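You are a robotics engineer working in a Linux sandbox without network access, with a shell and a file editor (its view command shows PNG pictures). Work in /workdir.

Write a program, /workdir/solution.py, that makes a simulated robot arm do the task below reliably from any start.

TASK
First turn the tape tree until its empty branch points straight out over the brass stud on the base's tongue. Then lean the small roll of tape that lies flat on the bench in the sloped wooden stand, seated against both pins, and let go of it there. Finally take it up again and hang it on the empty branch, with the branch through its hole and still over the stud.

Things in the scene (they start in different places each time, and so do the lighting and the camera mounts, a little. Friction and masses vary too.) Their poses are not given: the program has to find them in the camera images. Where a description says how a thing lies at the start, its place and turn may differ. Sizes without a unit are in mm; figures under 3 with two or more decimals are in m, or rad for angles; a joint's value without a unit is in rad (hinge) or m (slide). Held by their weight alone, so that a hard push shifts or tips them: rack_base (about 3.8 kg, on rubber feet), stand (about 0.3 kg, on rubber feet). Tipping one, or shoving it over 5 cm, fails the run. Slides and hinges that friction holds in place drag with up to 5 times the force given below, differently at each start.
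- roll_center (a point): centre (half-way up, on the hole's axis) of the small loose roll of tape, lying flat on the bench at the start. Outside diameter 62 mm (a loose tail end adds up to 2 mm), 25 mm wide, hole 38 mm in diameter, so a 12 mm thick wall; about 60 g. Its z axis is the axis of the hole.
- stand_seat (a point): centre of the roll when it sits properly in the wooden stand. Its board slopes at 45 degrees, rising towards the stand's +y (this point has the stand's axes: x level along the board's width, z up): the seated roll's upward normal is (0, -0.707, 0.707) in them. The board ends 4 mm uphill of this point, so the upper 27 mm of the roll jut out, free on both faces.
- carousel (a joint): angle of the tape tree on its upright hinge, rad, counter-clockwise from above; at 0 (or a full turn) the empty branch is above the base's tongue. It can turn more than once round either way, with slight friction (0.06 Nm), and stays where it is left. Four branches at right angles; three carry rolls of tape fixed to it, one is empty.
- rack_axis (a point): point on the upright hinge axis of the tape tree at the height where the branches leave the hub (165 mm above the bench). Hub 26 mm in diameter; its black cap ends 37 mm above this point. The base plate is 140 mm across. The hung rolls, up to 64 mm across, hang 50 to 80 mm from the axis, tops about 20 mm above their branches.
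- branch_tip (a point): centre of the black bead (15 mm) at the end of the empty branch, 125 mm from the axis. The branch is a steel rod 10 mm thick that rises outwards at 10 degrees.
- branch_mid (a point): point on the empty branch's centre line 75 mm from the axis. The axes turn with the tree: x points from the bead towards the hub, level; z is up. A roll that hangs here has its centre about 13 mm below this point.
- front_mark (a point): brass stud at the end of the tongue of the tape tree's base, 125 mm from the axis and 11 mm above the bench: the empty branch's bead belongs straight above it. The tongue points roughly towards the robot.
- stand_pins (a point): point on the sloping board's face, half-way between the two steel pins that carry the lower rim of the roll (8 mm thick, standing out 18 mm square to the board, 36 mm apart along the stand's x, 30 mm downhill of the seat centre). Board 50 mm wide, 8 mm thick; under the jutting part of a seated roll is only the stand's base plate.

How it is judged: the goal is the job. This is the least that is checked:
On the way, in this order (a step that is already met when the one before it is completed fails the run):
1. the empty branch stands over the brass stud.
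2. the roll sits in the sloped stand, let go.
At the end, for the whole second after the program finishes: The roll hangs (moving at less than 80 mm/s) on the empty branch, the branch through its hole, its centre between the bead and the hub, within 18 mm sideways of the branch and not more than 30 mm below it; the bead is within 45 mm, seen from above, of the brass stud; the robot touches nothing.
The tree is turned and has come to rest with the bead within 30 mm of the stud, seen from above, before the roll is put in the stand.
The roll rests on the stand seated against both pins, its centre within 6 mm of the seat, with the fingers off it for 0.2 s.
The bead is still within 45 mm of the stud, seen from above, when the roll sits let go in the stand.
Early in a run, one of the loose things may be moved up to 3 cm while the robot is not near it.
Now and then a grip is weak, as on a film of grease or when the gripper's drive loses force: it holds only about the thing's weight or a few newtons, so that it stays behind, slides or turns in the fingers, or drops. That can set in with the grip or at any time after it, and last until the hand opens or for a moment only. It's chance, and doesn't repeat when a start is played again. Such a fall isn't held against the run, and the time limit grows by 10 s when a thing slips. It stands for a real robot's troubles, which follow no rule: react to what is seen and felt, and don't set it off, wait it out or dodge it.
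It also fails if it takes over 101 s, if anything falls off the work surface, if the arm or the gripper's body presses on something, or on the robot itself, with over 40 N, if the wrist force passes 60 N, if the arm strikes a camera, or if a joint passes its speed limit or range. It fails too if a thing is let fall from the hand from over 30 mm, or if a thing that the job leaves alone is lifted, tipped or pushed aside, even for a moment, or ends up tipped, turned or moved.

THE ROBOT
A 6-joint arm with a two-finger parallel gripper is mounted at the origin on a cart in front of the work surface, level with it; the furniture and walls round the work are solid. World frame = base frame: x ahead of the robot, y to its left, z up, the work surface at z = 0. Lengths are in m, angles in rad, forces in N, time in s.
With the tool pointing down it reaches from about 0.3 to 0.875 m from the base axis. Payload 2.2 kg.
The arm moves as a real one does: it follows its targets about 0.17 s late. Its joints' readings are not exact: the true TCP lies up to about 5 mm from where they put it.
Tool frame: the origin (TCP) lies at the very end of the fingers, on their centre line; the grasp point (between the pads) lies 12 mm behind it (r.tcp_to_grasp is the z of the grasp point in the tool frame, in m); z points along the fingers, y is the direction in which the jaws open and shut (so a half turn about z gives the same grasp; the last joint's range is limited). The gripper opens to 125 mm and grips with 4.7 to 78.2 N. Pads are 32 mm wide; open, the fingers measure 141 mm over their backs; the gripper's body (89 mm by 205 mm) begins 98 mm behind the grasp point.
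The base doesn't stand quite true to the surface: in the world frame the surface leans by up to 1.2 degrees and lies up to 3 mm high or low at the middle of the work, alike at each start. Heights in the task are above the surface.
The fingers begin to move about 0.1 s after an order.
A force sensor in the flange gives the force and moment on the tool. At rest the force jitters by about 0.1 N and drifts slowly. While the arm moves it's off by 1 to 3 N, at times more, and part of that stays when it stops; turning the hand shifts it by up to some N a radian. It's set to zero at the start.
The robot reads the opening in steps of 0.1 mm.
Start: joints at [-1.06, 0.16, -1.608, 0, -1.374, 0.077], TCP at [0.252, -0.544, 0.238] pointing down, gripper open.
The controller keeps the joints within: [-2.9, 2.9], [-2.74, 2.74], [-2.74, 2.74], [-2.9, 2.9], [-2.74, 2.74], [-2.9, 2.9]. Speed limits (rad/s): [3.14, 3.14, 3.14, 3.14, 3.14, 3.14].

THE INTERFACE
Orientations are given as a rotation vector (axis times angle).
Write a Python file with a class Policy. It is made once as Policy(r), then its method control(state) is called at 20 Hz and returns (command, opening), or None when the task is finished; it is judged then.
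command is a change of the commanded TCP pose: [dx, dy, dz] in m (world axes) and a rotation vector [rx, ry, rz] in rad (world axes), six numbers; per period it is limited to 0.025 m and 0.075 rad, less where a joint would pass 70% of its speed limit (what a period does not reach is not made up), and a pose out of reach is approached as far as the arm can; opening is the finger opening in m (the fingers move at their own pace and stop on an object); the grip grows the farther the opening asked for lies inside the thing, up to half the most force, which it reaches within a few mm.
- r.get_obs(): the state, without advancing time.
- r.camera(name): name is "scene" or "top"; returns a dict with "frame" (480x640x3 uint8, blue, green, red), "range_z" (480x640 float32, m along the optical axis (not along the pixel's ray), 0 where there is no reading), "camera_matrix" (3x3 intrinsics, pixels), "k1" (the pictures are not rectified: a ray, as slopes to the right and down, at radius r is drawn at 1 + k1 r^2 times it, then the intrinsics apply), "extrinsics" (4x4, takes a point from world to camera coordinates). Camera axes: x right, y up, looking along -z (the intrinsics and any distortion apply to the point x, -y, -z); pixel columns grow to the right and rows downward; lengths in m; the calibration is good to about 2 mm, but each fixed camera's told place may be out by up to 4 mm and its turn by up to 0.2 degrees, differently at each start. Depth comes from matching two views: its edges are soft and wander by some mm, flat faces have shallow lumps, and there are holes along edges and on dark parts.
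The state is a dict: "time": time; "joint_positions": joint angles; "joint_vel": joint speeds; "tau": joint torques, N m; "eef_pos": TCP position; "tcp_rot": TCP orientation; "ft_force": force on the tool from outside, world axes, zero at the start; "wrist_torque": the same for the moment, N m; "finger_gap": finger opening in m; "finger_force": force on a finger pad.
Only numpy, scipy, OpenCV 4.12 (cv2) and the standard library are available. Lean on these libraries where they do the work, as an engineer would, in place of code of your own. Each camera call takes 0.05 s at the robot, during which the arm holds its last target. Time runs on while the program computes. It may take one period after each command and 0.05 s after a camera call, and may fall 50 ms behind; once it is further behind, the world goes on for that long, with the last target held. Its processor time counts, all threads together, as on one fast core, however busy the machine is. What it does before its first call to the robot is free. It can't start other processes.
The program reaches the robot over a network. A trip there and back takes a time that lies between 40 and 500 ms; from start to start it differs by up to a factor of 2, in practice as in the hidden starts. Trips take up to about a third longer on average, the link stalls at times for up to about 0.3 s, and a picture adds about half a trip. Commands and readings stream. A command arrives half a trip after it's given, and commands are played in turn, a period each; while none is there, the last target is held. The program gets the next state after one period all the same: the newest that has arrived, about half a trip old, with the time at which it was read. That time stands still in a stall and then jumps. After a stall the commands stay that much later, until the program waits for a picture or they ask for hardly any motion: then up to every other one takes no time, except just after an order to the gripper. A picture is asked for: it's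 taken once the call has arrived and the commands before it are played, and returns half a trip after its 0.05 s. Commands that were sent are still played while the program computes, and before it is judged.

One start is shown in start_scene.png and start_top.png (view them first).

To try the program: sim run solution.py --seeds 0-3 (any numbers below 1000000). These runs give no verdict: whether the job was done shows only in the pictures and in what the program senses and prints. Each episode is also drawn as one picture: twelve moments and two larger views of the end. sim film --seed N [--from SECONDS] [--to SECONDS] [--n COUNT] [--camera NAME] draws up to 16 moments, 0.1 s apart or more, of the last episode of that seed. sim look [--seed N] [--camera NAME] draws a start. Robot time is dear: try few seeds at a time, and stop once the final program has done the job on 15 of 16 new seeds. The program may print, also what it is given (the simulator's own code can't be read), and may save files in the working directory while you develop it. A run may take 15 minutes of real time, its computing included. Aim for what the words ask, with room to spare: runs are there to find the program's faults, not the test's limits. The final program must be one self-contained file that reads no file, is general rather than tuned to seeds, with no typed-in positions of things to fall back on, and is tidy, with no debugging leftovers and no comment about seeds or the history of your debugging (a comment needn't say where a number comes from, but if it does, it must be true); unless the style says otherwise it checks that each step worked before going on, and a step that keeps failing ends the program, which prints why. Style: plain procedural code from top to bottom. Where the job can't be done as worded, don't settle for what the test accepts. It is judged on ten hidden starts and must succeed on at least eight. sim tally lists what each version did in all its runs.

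View /workdir/start_scene.png

View /workdir/start_top.png

```bash
cd /workdir; ls -la; sim --help; sim run --help; sim film --help; sim look --help; nproc; python3 -c "import numpy, scipy, cv2; print(numpy.__version__, scipy.__version__, cv2.__version__)"; python3 -c "import matplotlib"
```

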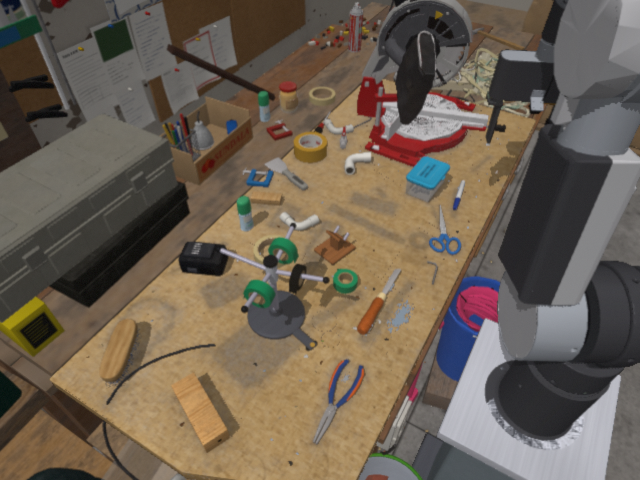

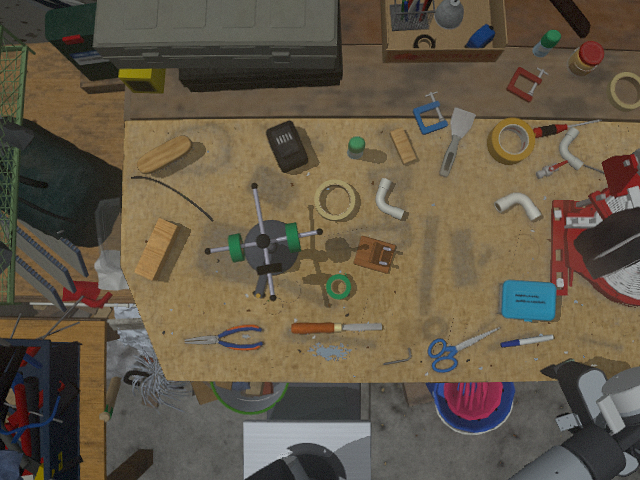

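```text
total 972
drwxr-xr-x  3 agent agent   4096 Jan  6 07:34 .
drwxr-xr-x 23 root  root    4096 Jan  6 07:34 ..
drwxr-xr-x  2 agent agent   4096 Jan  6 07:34 pics
-rw-r--r--  1 agent agent 443509 Jan  1  1970 start_scene.png
-rw-r--r--  1 agent agent 534688 Jan  1  1970 start_top.png
usage: sim [-h] {run,look,film,tally} ...

positional arguments:
  {run,look,film,tally}

options:
  -h, --help            show this help message and exit
usage: sim run [-h] [--seeds SEEDS] [--film] program

positional arguments:
  program

options:
  -h, --help     show this help message and exit
  --seeds SEEDS
  --film
usage: sim film [-h] [--seed SEED] [--from START] [--to STOP] [--n N]
                [--camera CAMERA]

options:
  -h, --help       show this help message and exit
  --seed SEED
  --from START
  --to STOP
  --n N
  --camera CAMERA
usage: sim look [-h] [--seed SEED] [--camera CAMERA]

options:
  -h, --help       show this help message and exit
  --seed SEED
  --camera CAMERA
4
2.3.5 1.16.1 4.12.0
Traceback (most recent call last):
  File "<string>", line 1, in <module>
    import matplotlib
ModuleNotFoundError: No module named 'matplotlib'
```

```bash
cd /workdir; mkdir -p data; cat > cap.py <<'E'
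import numpy as np, time, os, pickle
class Policy:
    def __init__(s,r):
        s.r=r
        print([a for a in dir(r) if not a.startswith('_')], r.tcp_to_grasp)
        o=r.get_obs(); print(o)
        d={'obs':o}
        for n in ['top','scene','top2','scene2']:
            d[n]=r.camera(n.rstrip('2')); print(r.get_obs()['time'])
        k=len(os.listdir('/workdir/data'))
        pickle.dump(d,open('/workdir/data/c%d.pkl'%k,'wb'))
        for n in ['top','scene']:
            print(d[n]['camera_matrix'],d[n]['k1'],d[n]['extrinsics'])
    def control(s,st):
        return None
E
time sim run cap.py --seeds 0-0; ls data pics; sim look --seed 1 --camera top
```

```text
seed 0: ran (1.99 s)
  peaks (forces smoothed over 0.04 s; joint_speed as a share of its limit): {'wrist_N': 0.15, 'joint_speed': 0.0}
  printed:
    ['IKError', 'camera', 'get_obs', 'tcp_to_grasp'] -0.0115
    {'time': 0.0, 'joint_positions': array([-1.06014882,  0.16659586, -1.60787624,  0.00253709, -1.37406851,
            0.07669019]), 'joint_vel': array([ 0.00340512, -0.00128911, -0.00379658, -0.00080857, -0.00319786,
            0.00018521]), 'tau': array([-3.50854010e-01, -4.04494451e+01,  3.38167136e+01, -1.93224650e+00,
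           -6.38432743e-03,  1.70997353e-02]), 'eef_pos': array([ 0.25272517, -0.54313997,  0.23441196]), 'tcp_rot': array([-2.64254018,  1.68883747,  0.00776312]), 'ft_force': array([0., 0., 0.]), 'wrist_torque': array([-7.67987338e-05, -1.08058272e-03,  6.53655725e-04]), 'finger_force': 0.0, 'finger_gap': 0.125}
    0.1333
    0.2667
    0.4833
    0.65
    [[571.08468476   0.         315.75759005]
     [  0.         571.08468476 241.40162738]
     [  0.           0.           1.        ]] -0.12006332968741648 [[ 0.00406925 -0.99998443  0.00381893 -0.02482639]
     [ 0.99733002  0.00433684  0.07289734 -0.59146997]
     [-0.07291276  0.00351209  0.99733214 -1.40189462]
     [ 0.          0.          0.          1.        ]]
    [[467.46106365   0.         312.31304705]
     [  0.         467.46106365 248.08214462]
     [  0.           0.           1.        ]] 0.007146248807085577 [[-0.8775123  -0.47860893 -0.03009403  0.46375818]
     [ 0.32244283 -0.63531023  0.70172041 -0.29999418]
     [-0.3549687   0.60606469  0.71181656 -0.95317481]
     [ 0.          0.          0.          1.        ]]
1 run
data:
c0.pkl

pics:
picture: /workdir/pics/look_1.png

real	0m10.169s
user	0m0.029s
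sys	0m0.004s
```

```bash
cd /workdir; sed -i 's/^        print(.*$/        pass/; s/; print(o)//' cap.py; sim run cap.py --seeds 1-11 | grep -v '^    ' ; ls data; cat > v.py <<'E'
import pickle,cv2,numpy as np,glob
T=[];S=[]
for k in range(12):
    d=pickle.load(open(f'data/c{k}.pkl','rb'))
    T.append(cv2.resize(d['top']['frame'][150:350,170:450],None,fx=2,fy=2,interpolation=cv2.INTER_CUBIC))
    S.append(cv2.resize(d['scene']['frame'][180:380,170:450],None,fx=2,fy=2,interpolation=cv2.INTER_CUBIC))
    E=d['top']['extrinsics'];print(np.linalg.inv(E)[:3,3], np.linalg.inv(d['scene']['extrinsics'])[:3,3],d['top']['k1'],d['scene']['k1'])
g=lambda L:np.vstack([np.hstack(L[i:i+3]) for i in range(0,12,3)])
cv2.imwrite('pics/T.png',g(T));cv2.imwrite('pics/S.png',g(S))
E
python3 v.py
```

View /workdir/pics/T.png

View /workdir/pics/S.png

```text
seed 1: ran (2.29 s)
  peaks (forces smoothed over 0.04 s; joint_speed as a share of its limit): {'wrist_N': 0.15, 'joint_speed': 0.0}
  printed:
seed 2: ran (1.98 s)
  peaks (forces smoothed over 0.04 s; joint_speed as a share of its limit): {'wrist_N': 0.15, 'joint_speed': 0.0}
  printed:
seed 3: ran (1.97 s)
  peaks (forces smoothed over 0.04 s; joint_speed as a share of its limit): {'wrist_N': 0.15, 'joint_speed': 0.0}
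  printed:
seed 4: ran (2.27 s)
  peaks (forces smoothed over 0.04 s; joint_speed as a share of its limit): {'wrist_N': 0.15, 'joint_speed': 0.0}
  printed:
seed 5: ran (2.16 s)
  peaks (forces smoothed over 0.04 s; joint_speed as a share of its limit): {'wrist_N': 0.15, 'joint_speed': 0.0}
  printed:
seed 6: ran (2.11 s)
  peaks (forces smoothed over 0.04 s; joint_speed as a share of its limit): {'wrist_N': 0.15, 'joint_speed': 0.0}
  printed:
seed 7: ran (2.04 s)
  peaks (forces smoothed over 0.04 s; joint_speed as a share of its limit): {'wrist_N': 0.15, 'joint_speed': 0.0}
  printed:
seed 8: ran (1.99 s)
  peaks (forces smoothed over 0.04 s; joint_speed as a share of its limit): {'wrist_N': 0.15, 'joint_speed': 0.0}
  printed:
seed 9: ran (2.12 s)
  peaks (forces smoothed over 0.04 s; joint_speed as a share of its limit): {'wrist_N': 0.15, 'joint_speed': 0.0}
  printed:
seed 10: ran (2.23 s)
  peaks (forces smoothed over 0.04 s; joint_speed as a share of its limit): {'wrist_N': 0.15, 'joint_speed': 0.0}
  printed:
seed 11: ran (2.25 s)
  peaks (forces smoothed over 0.04 s; joint_speed as a share of its limit): {'wrist_N': 0.15, 'joint_speed': 0.0}
  printed:
11 run
c0.pkl
c1.pkl
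c10.pkl
c11.pkl
c2.pkl
c3.pkl
c4.pkl
c5.pkl
c6.pkl
c7.pkl
c8.pkl
c9.pkl
[ 0.48777577 -0.01733731  1.44136596] [0.16533727 0.60905502 0.90295401] -0.12006332968741648 0.007146248807085577
[ 0.49006885 -0.02878892  1.43852866] [0.18057243 0.62686554 0.90773167] -0.12006332968741648 0.007146248807085577
[ 0.48973852 -0.03586128  1.46051444] [0.16999307 0.6183991  0.91770066] -0.12006332968741648 0.007146248807085577
[ 0.49188674 -0.03029712  1.43603088] [0.17654701 0.62983562 0.92753237] -0.12006332968741648 0.007146248807085577
[ 0.47418687 -0.03530107  1.46494006] [0.16115391 0.60716585 0.91347114] -0.12006332968741648 0.007146248807085577
[ 0.46523617 -0.02968857  1.46505102] [0.17125366 0.635455   0.90508698] -0.12006332968741648 0.007146248807085577
[ 0.47390735 -0.04891242  1.46469001] [0.18220408 0.63529763 0.92878991] -0.12006332968741648 0.007146248807085577
[ 0.49194893 -0.01881431  1.43473891] [0.15197071 0.61406814 0.90095312] -0.12006332968741648 0.007146248807085577
[ 0.46430492 -0.0223024   1.45491314] [0.14899223 0.62736509 0.9241641 ] -0.12006332968741648 0.007146248807085577
[ 0.47764859 -0.03221217  1.46830945] [0.15221023 0.62839501 0.90212784] -0.12006332968741648 0.007146248807085577
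[ 0.4616325  -0.03560332  1.46098233] [0.16307609 0.6401481  0.90437641] -0.12006332968741648 0.007146248807085577
[ 0.46769439 -0.0311887   1.43530742] [0.15266798 0.63230505 0.92515923] -0.12006332968741648 0.007146248807085577
```

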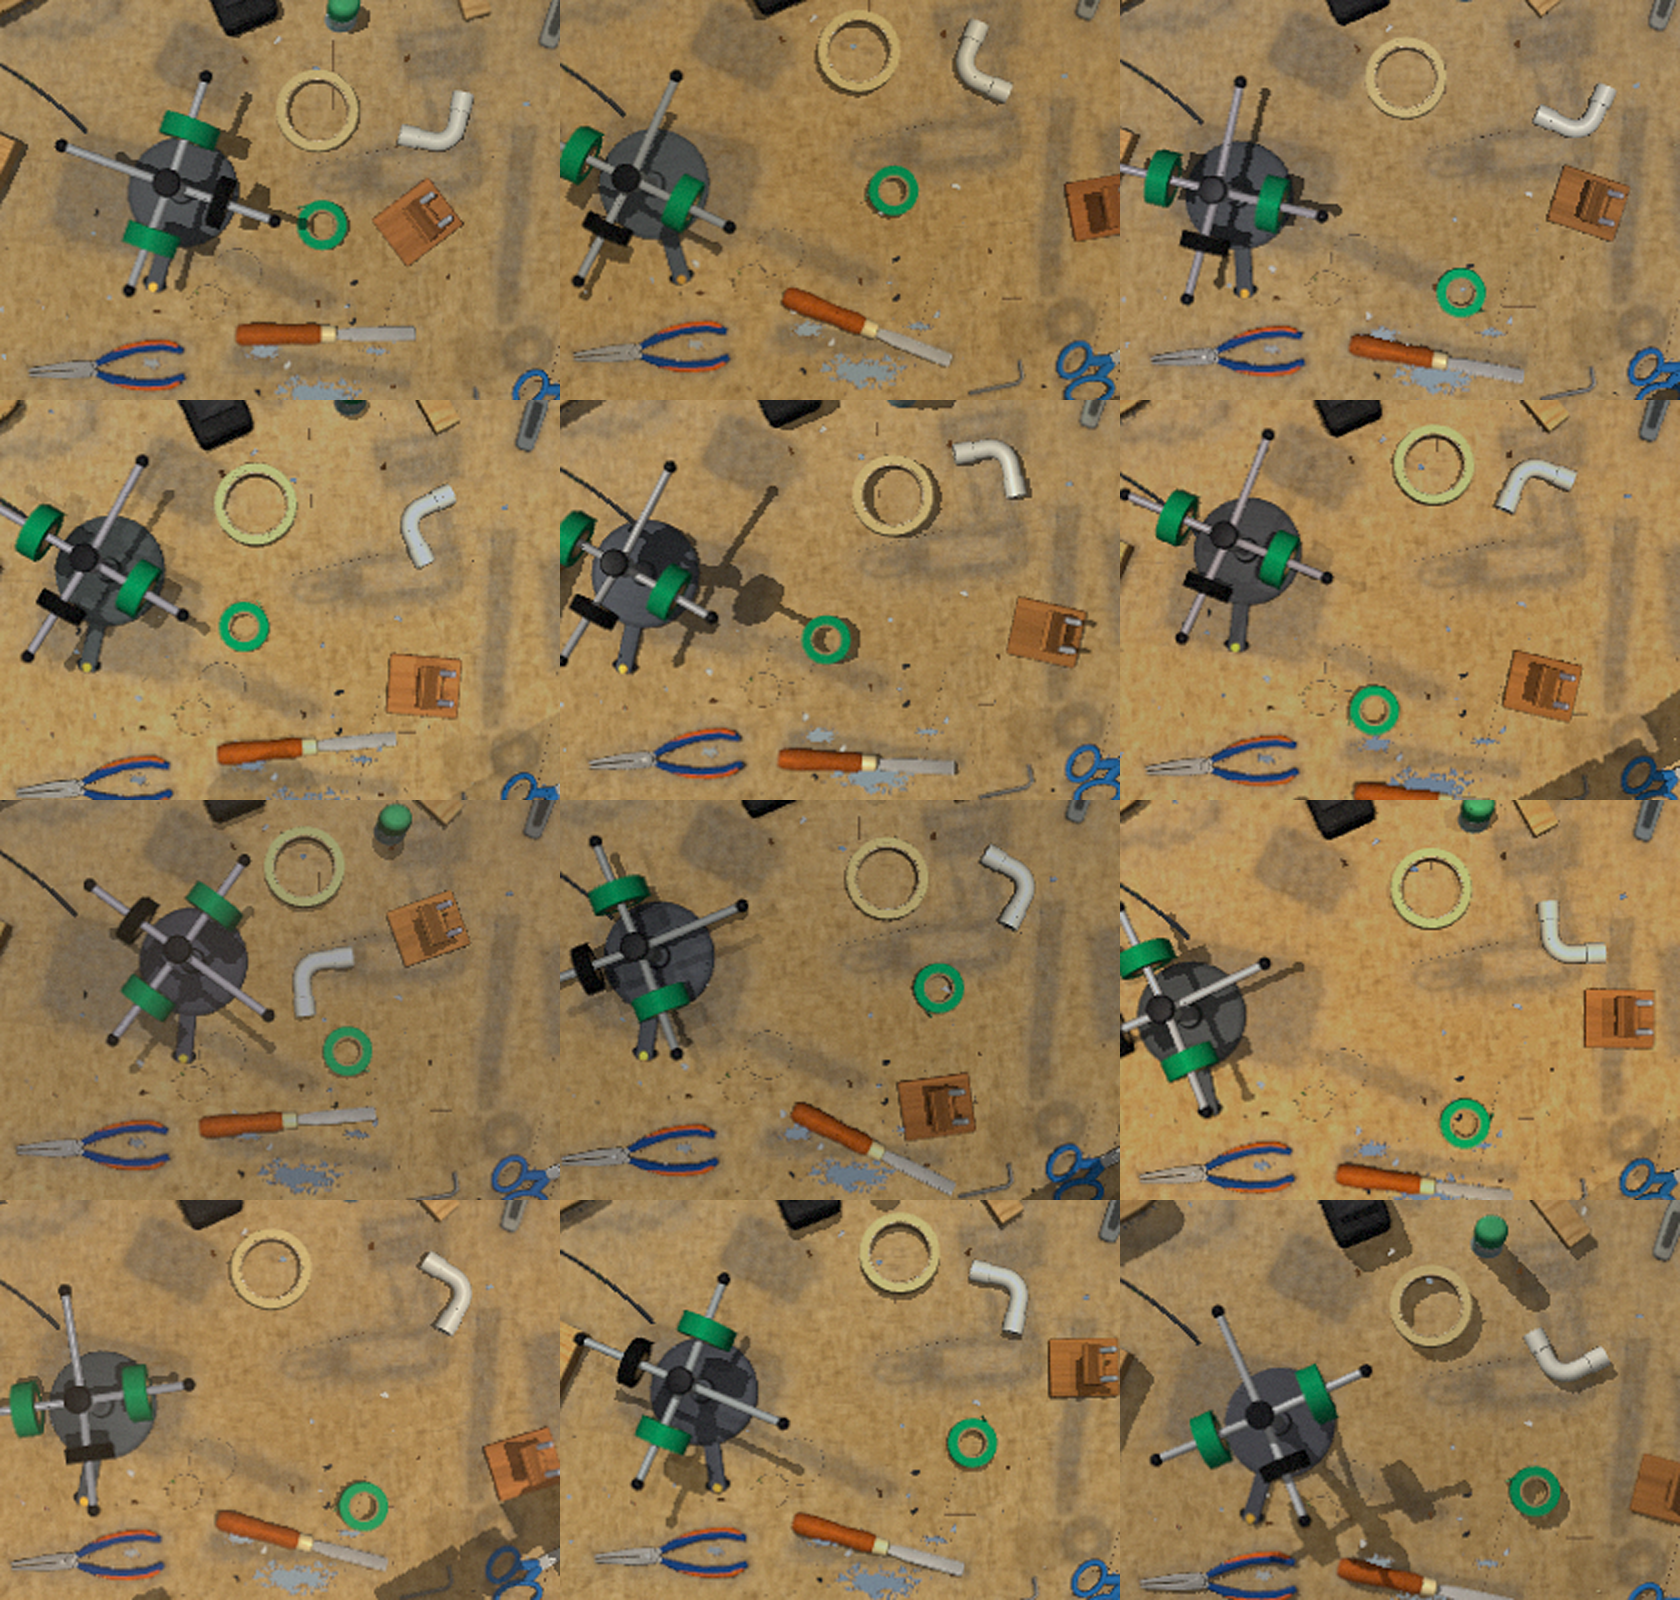

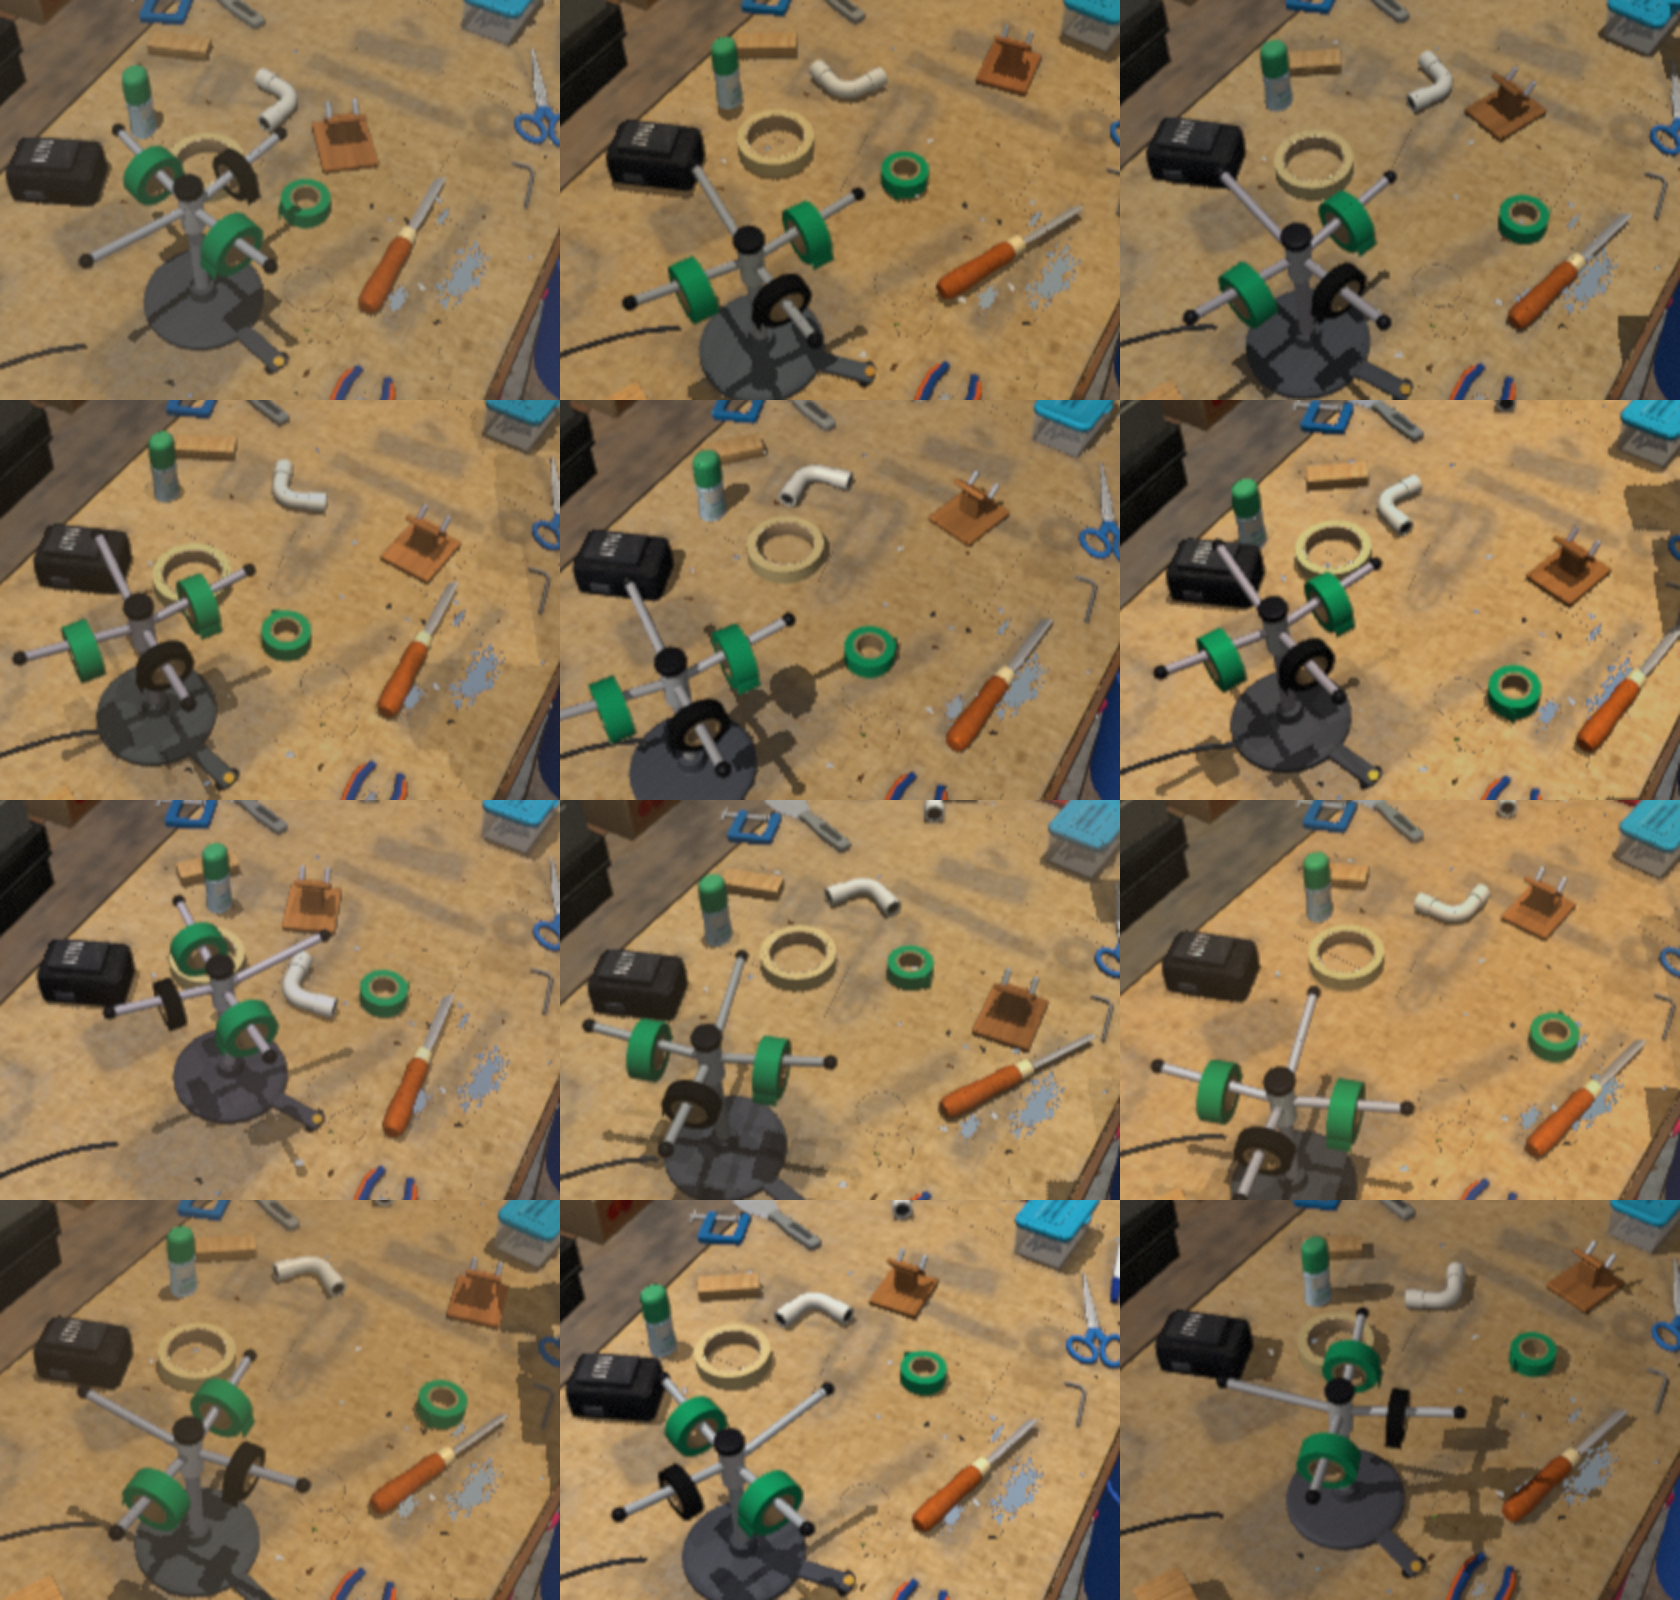

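```bash
cd /workdir; cat > lib.py <<'E'
import pickle,cv2,numpy as np
def load(k): return pickle.load(open(f'data/c{k}.pkl','rb'))
def rays(c):
    K=c['camera_matrix'];u,v=np.meshgrid(np.arange(640.),np.arange(480.))
    xd=(u-K[0,2])/K[0,0];yd=(v-K[1,2])/K[1,1];x,y=xd,yd
    for _ in range(8):
        f=1+c['k1']*(x*x+y*y);x,y=xd/f,yd/f
    return np.dstack([x,-y,-np.ones_like(x)])
def cloud(c):
    T=np.linalg.inv(c['extrinsics'])
    return (rays(c)*c['range_z'][...,None])@T[:3,:3].T+T[:3,3]
def proj(c,P):
    E=c['extrinsics'];q=P@E[:3,:3].T+E[:3,3];x=q[...,0]/-q[...,2];y=q[...,1]/q[...,2]
    f=1+c['k1']*(x*x+y*y);K=c['camera_matrix']
    return np.stack([K[0,0]*x*f+K[0,2],K[1,1]*y*f+K[1,2]],-1)
E
cat > v.py <<'E'
from lib import *
rows=[]
for k in [0,3]:
  d=load(k)
  for n,sl in [('top',np.s_[170:320,180:420]),('scene',np.s_[200:380,160:448])]:
    c=d[n];P=cloud(c);z=P[...,2]
    col=cv2.applyColorMap(np.clip((z+0.02)/0.23*255,0,255).astype(np.uint8),cv2.COLORMAP_TURBO);col[c['range_z']==0]=0
    rows.append(np.hstack([cv2.resize(a[sl],(800,500),interpolation=cv2.INTER_NEAREST) for a in (c['frame'],col)]))
cv2.imwrite('pics/T.png',np.vstack(rows))
for k in range(12):
  d=load(k)
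  for n in ['top','scene']:
    c=d[n];P=cloud(c);m=(c['range_z']>0)&(abs(P[...,2])<0.02)&(P[...,0]>0.33)&(P[...,0]<0.8)&(abs(P[...,1])<0.35)
    Q=P[m]
    for it in range(5):
        A=np.c_[Q[:,0]-.55,Q[:,1],np.ones(len(Q))];w=np.linalg.lstsq(A,Q[:,2],rcond=None)[0];r=Q[:,2]-A@w;Q=Q[abs(r)<2.5*r.std()]
    dd=(d[n+'2']['range_z']-c['range_z'])[m]
    print(k,n,w.round(4),r.std().round(4),np.median(abs(dd)))
E
python3 v.py
```

View /workdir/pics/T.png

```text
0 top [ 0.013  -0.0027 -0.0001] 0.0037 0.0032089949
0 scene [ 0.0114  0.0014 -0.0003] 0.0024 0.0022182465
1 top [ 0.0123  0.0006 -0.0006] 0.0036 0.0031875372
1 scene [ 0.0157  0.0012 -0.0047] 0.0025 0.0023404658
2 top [ 0.0122 -0.004  -0.0027] 0.0038 0.0033310652
2 scene [ 0.0148 -0.0038 -0.0003] 0.0024 0.0023002625
3 top [ 0.0129 -0.0007 -0.0019] 0.0037 0.003197074
3 scene [ 0.0129 -0.0021  0.0026] 0.0024 0.0023280382
4 top [ 0.0161  0.0008 -0.0045] 0.0038 0.0033334494
4 scene [ 0.0141  0.0024 -0.0067] 0.0026 0.0023099184
5 top [ 0.0131 -0.0011 -0.0079] 0.0038 0.0033911467
5 scene [ 0.0144 -0.0023 -0.0019] 0.0024 0.0022681355
6 top [ 0.0169 -0.0042  0.003 ] 0.0039 0.00325346
6 scene [ 0.0149 -0.0011  0.0008] 0.0023 0.0022575855
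7 top [ 0.017  -0.0006  0.002 ] 0.0036 0.0031856298
7 scene [ 0.0139  0.0003 -0.0027] 0.0024 0.0022500753
8 top [0.0118 0.0004 0.003 ] 0.0037 0.0032753944
8 scene [ 0.0165 -0.0028  0.0004] 0.0024 0.002350688
9 top [0.0128 0.0026 0.0062] 0.0038 0.0032689571
9 scene [0.0148 0.0013 0.0011] 0.0025 0.0022609234
10 top [ 0.0162 -0.0026 -0.002 ] 0.004 0.0033082962
10 scene [0.0152 0.0024 0.0013] 0.0024 0.0022974014
11 top [ 0.0117 -0.0023  0.001 ] 0.0036 0.0031710863
11 scene [ 0.0125 -0.0012 -0.0053] 0.0024 0.0023689866
```

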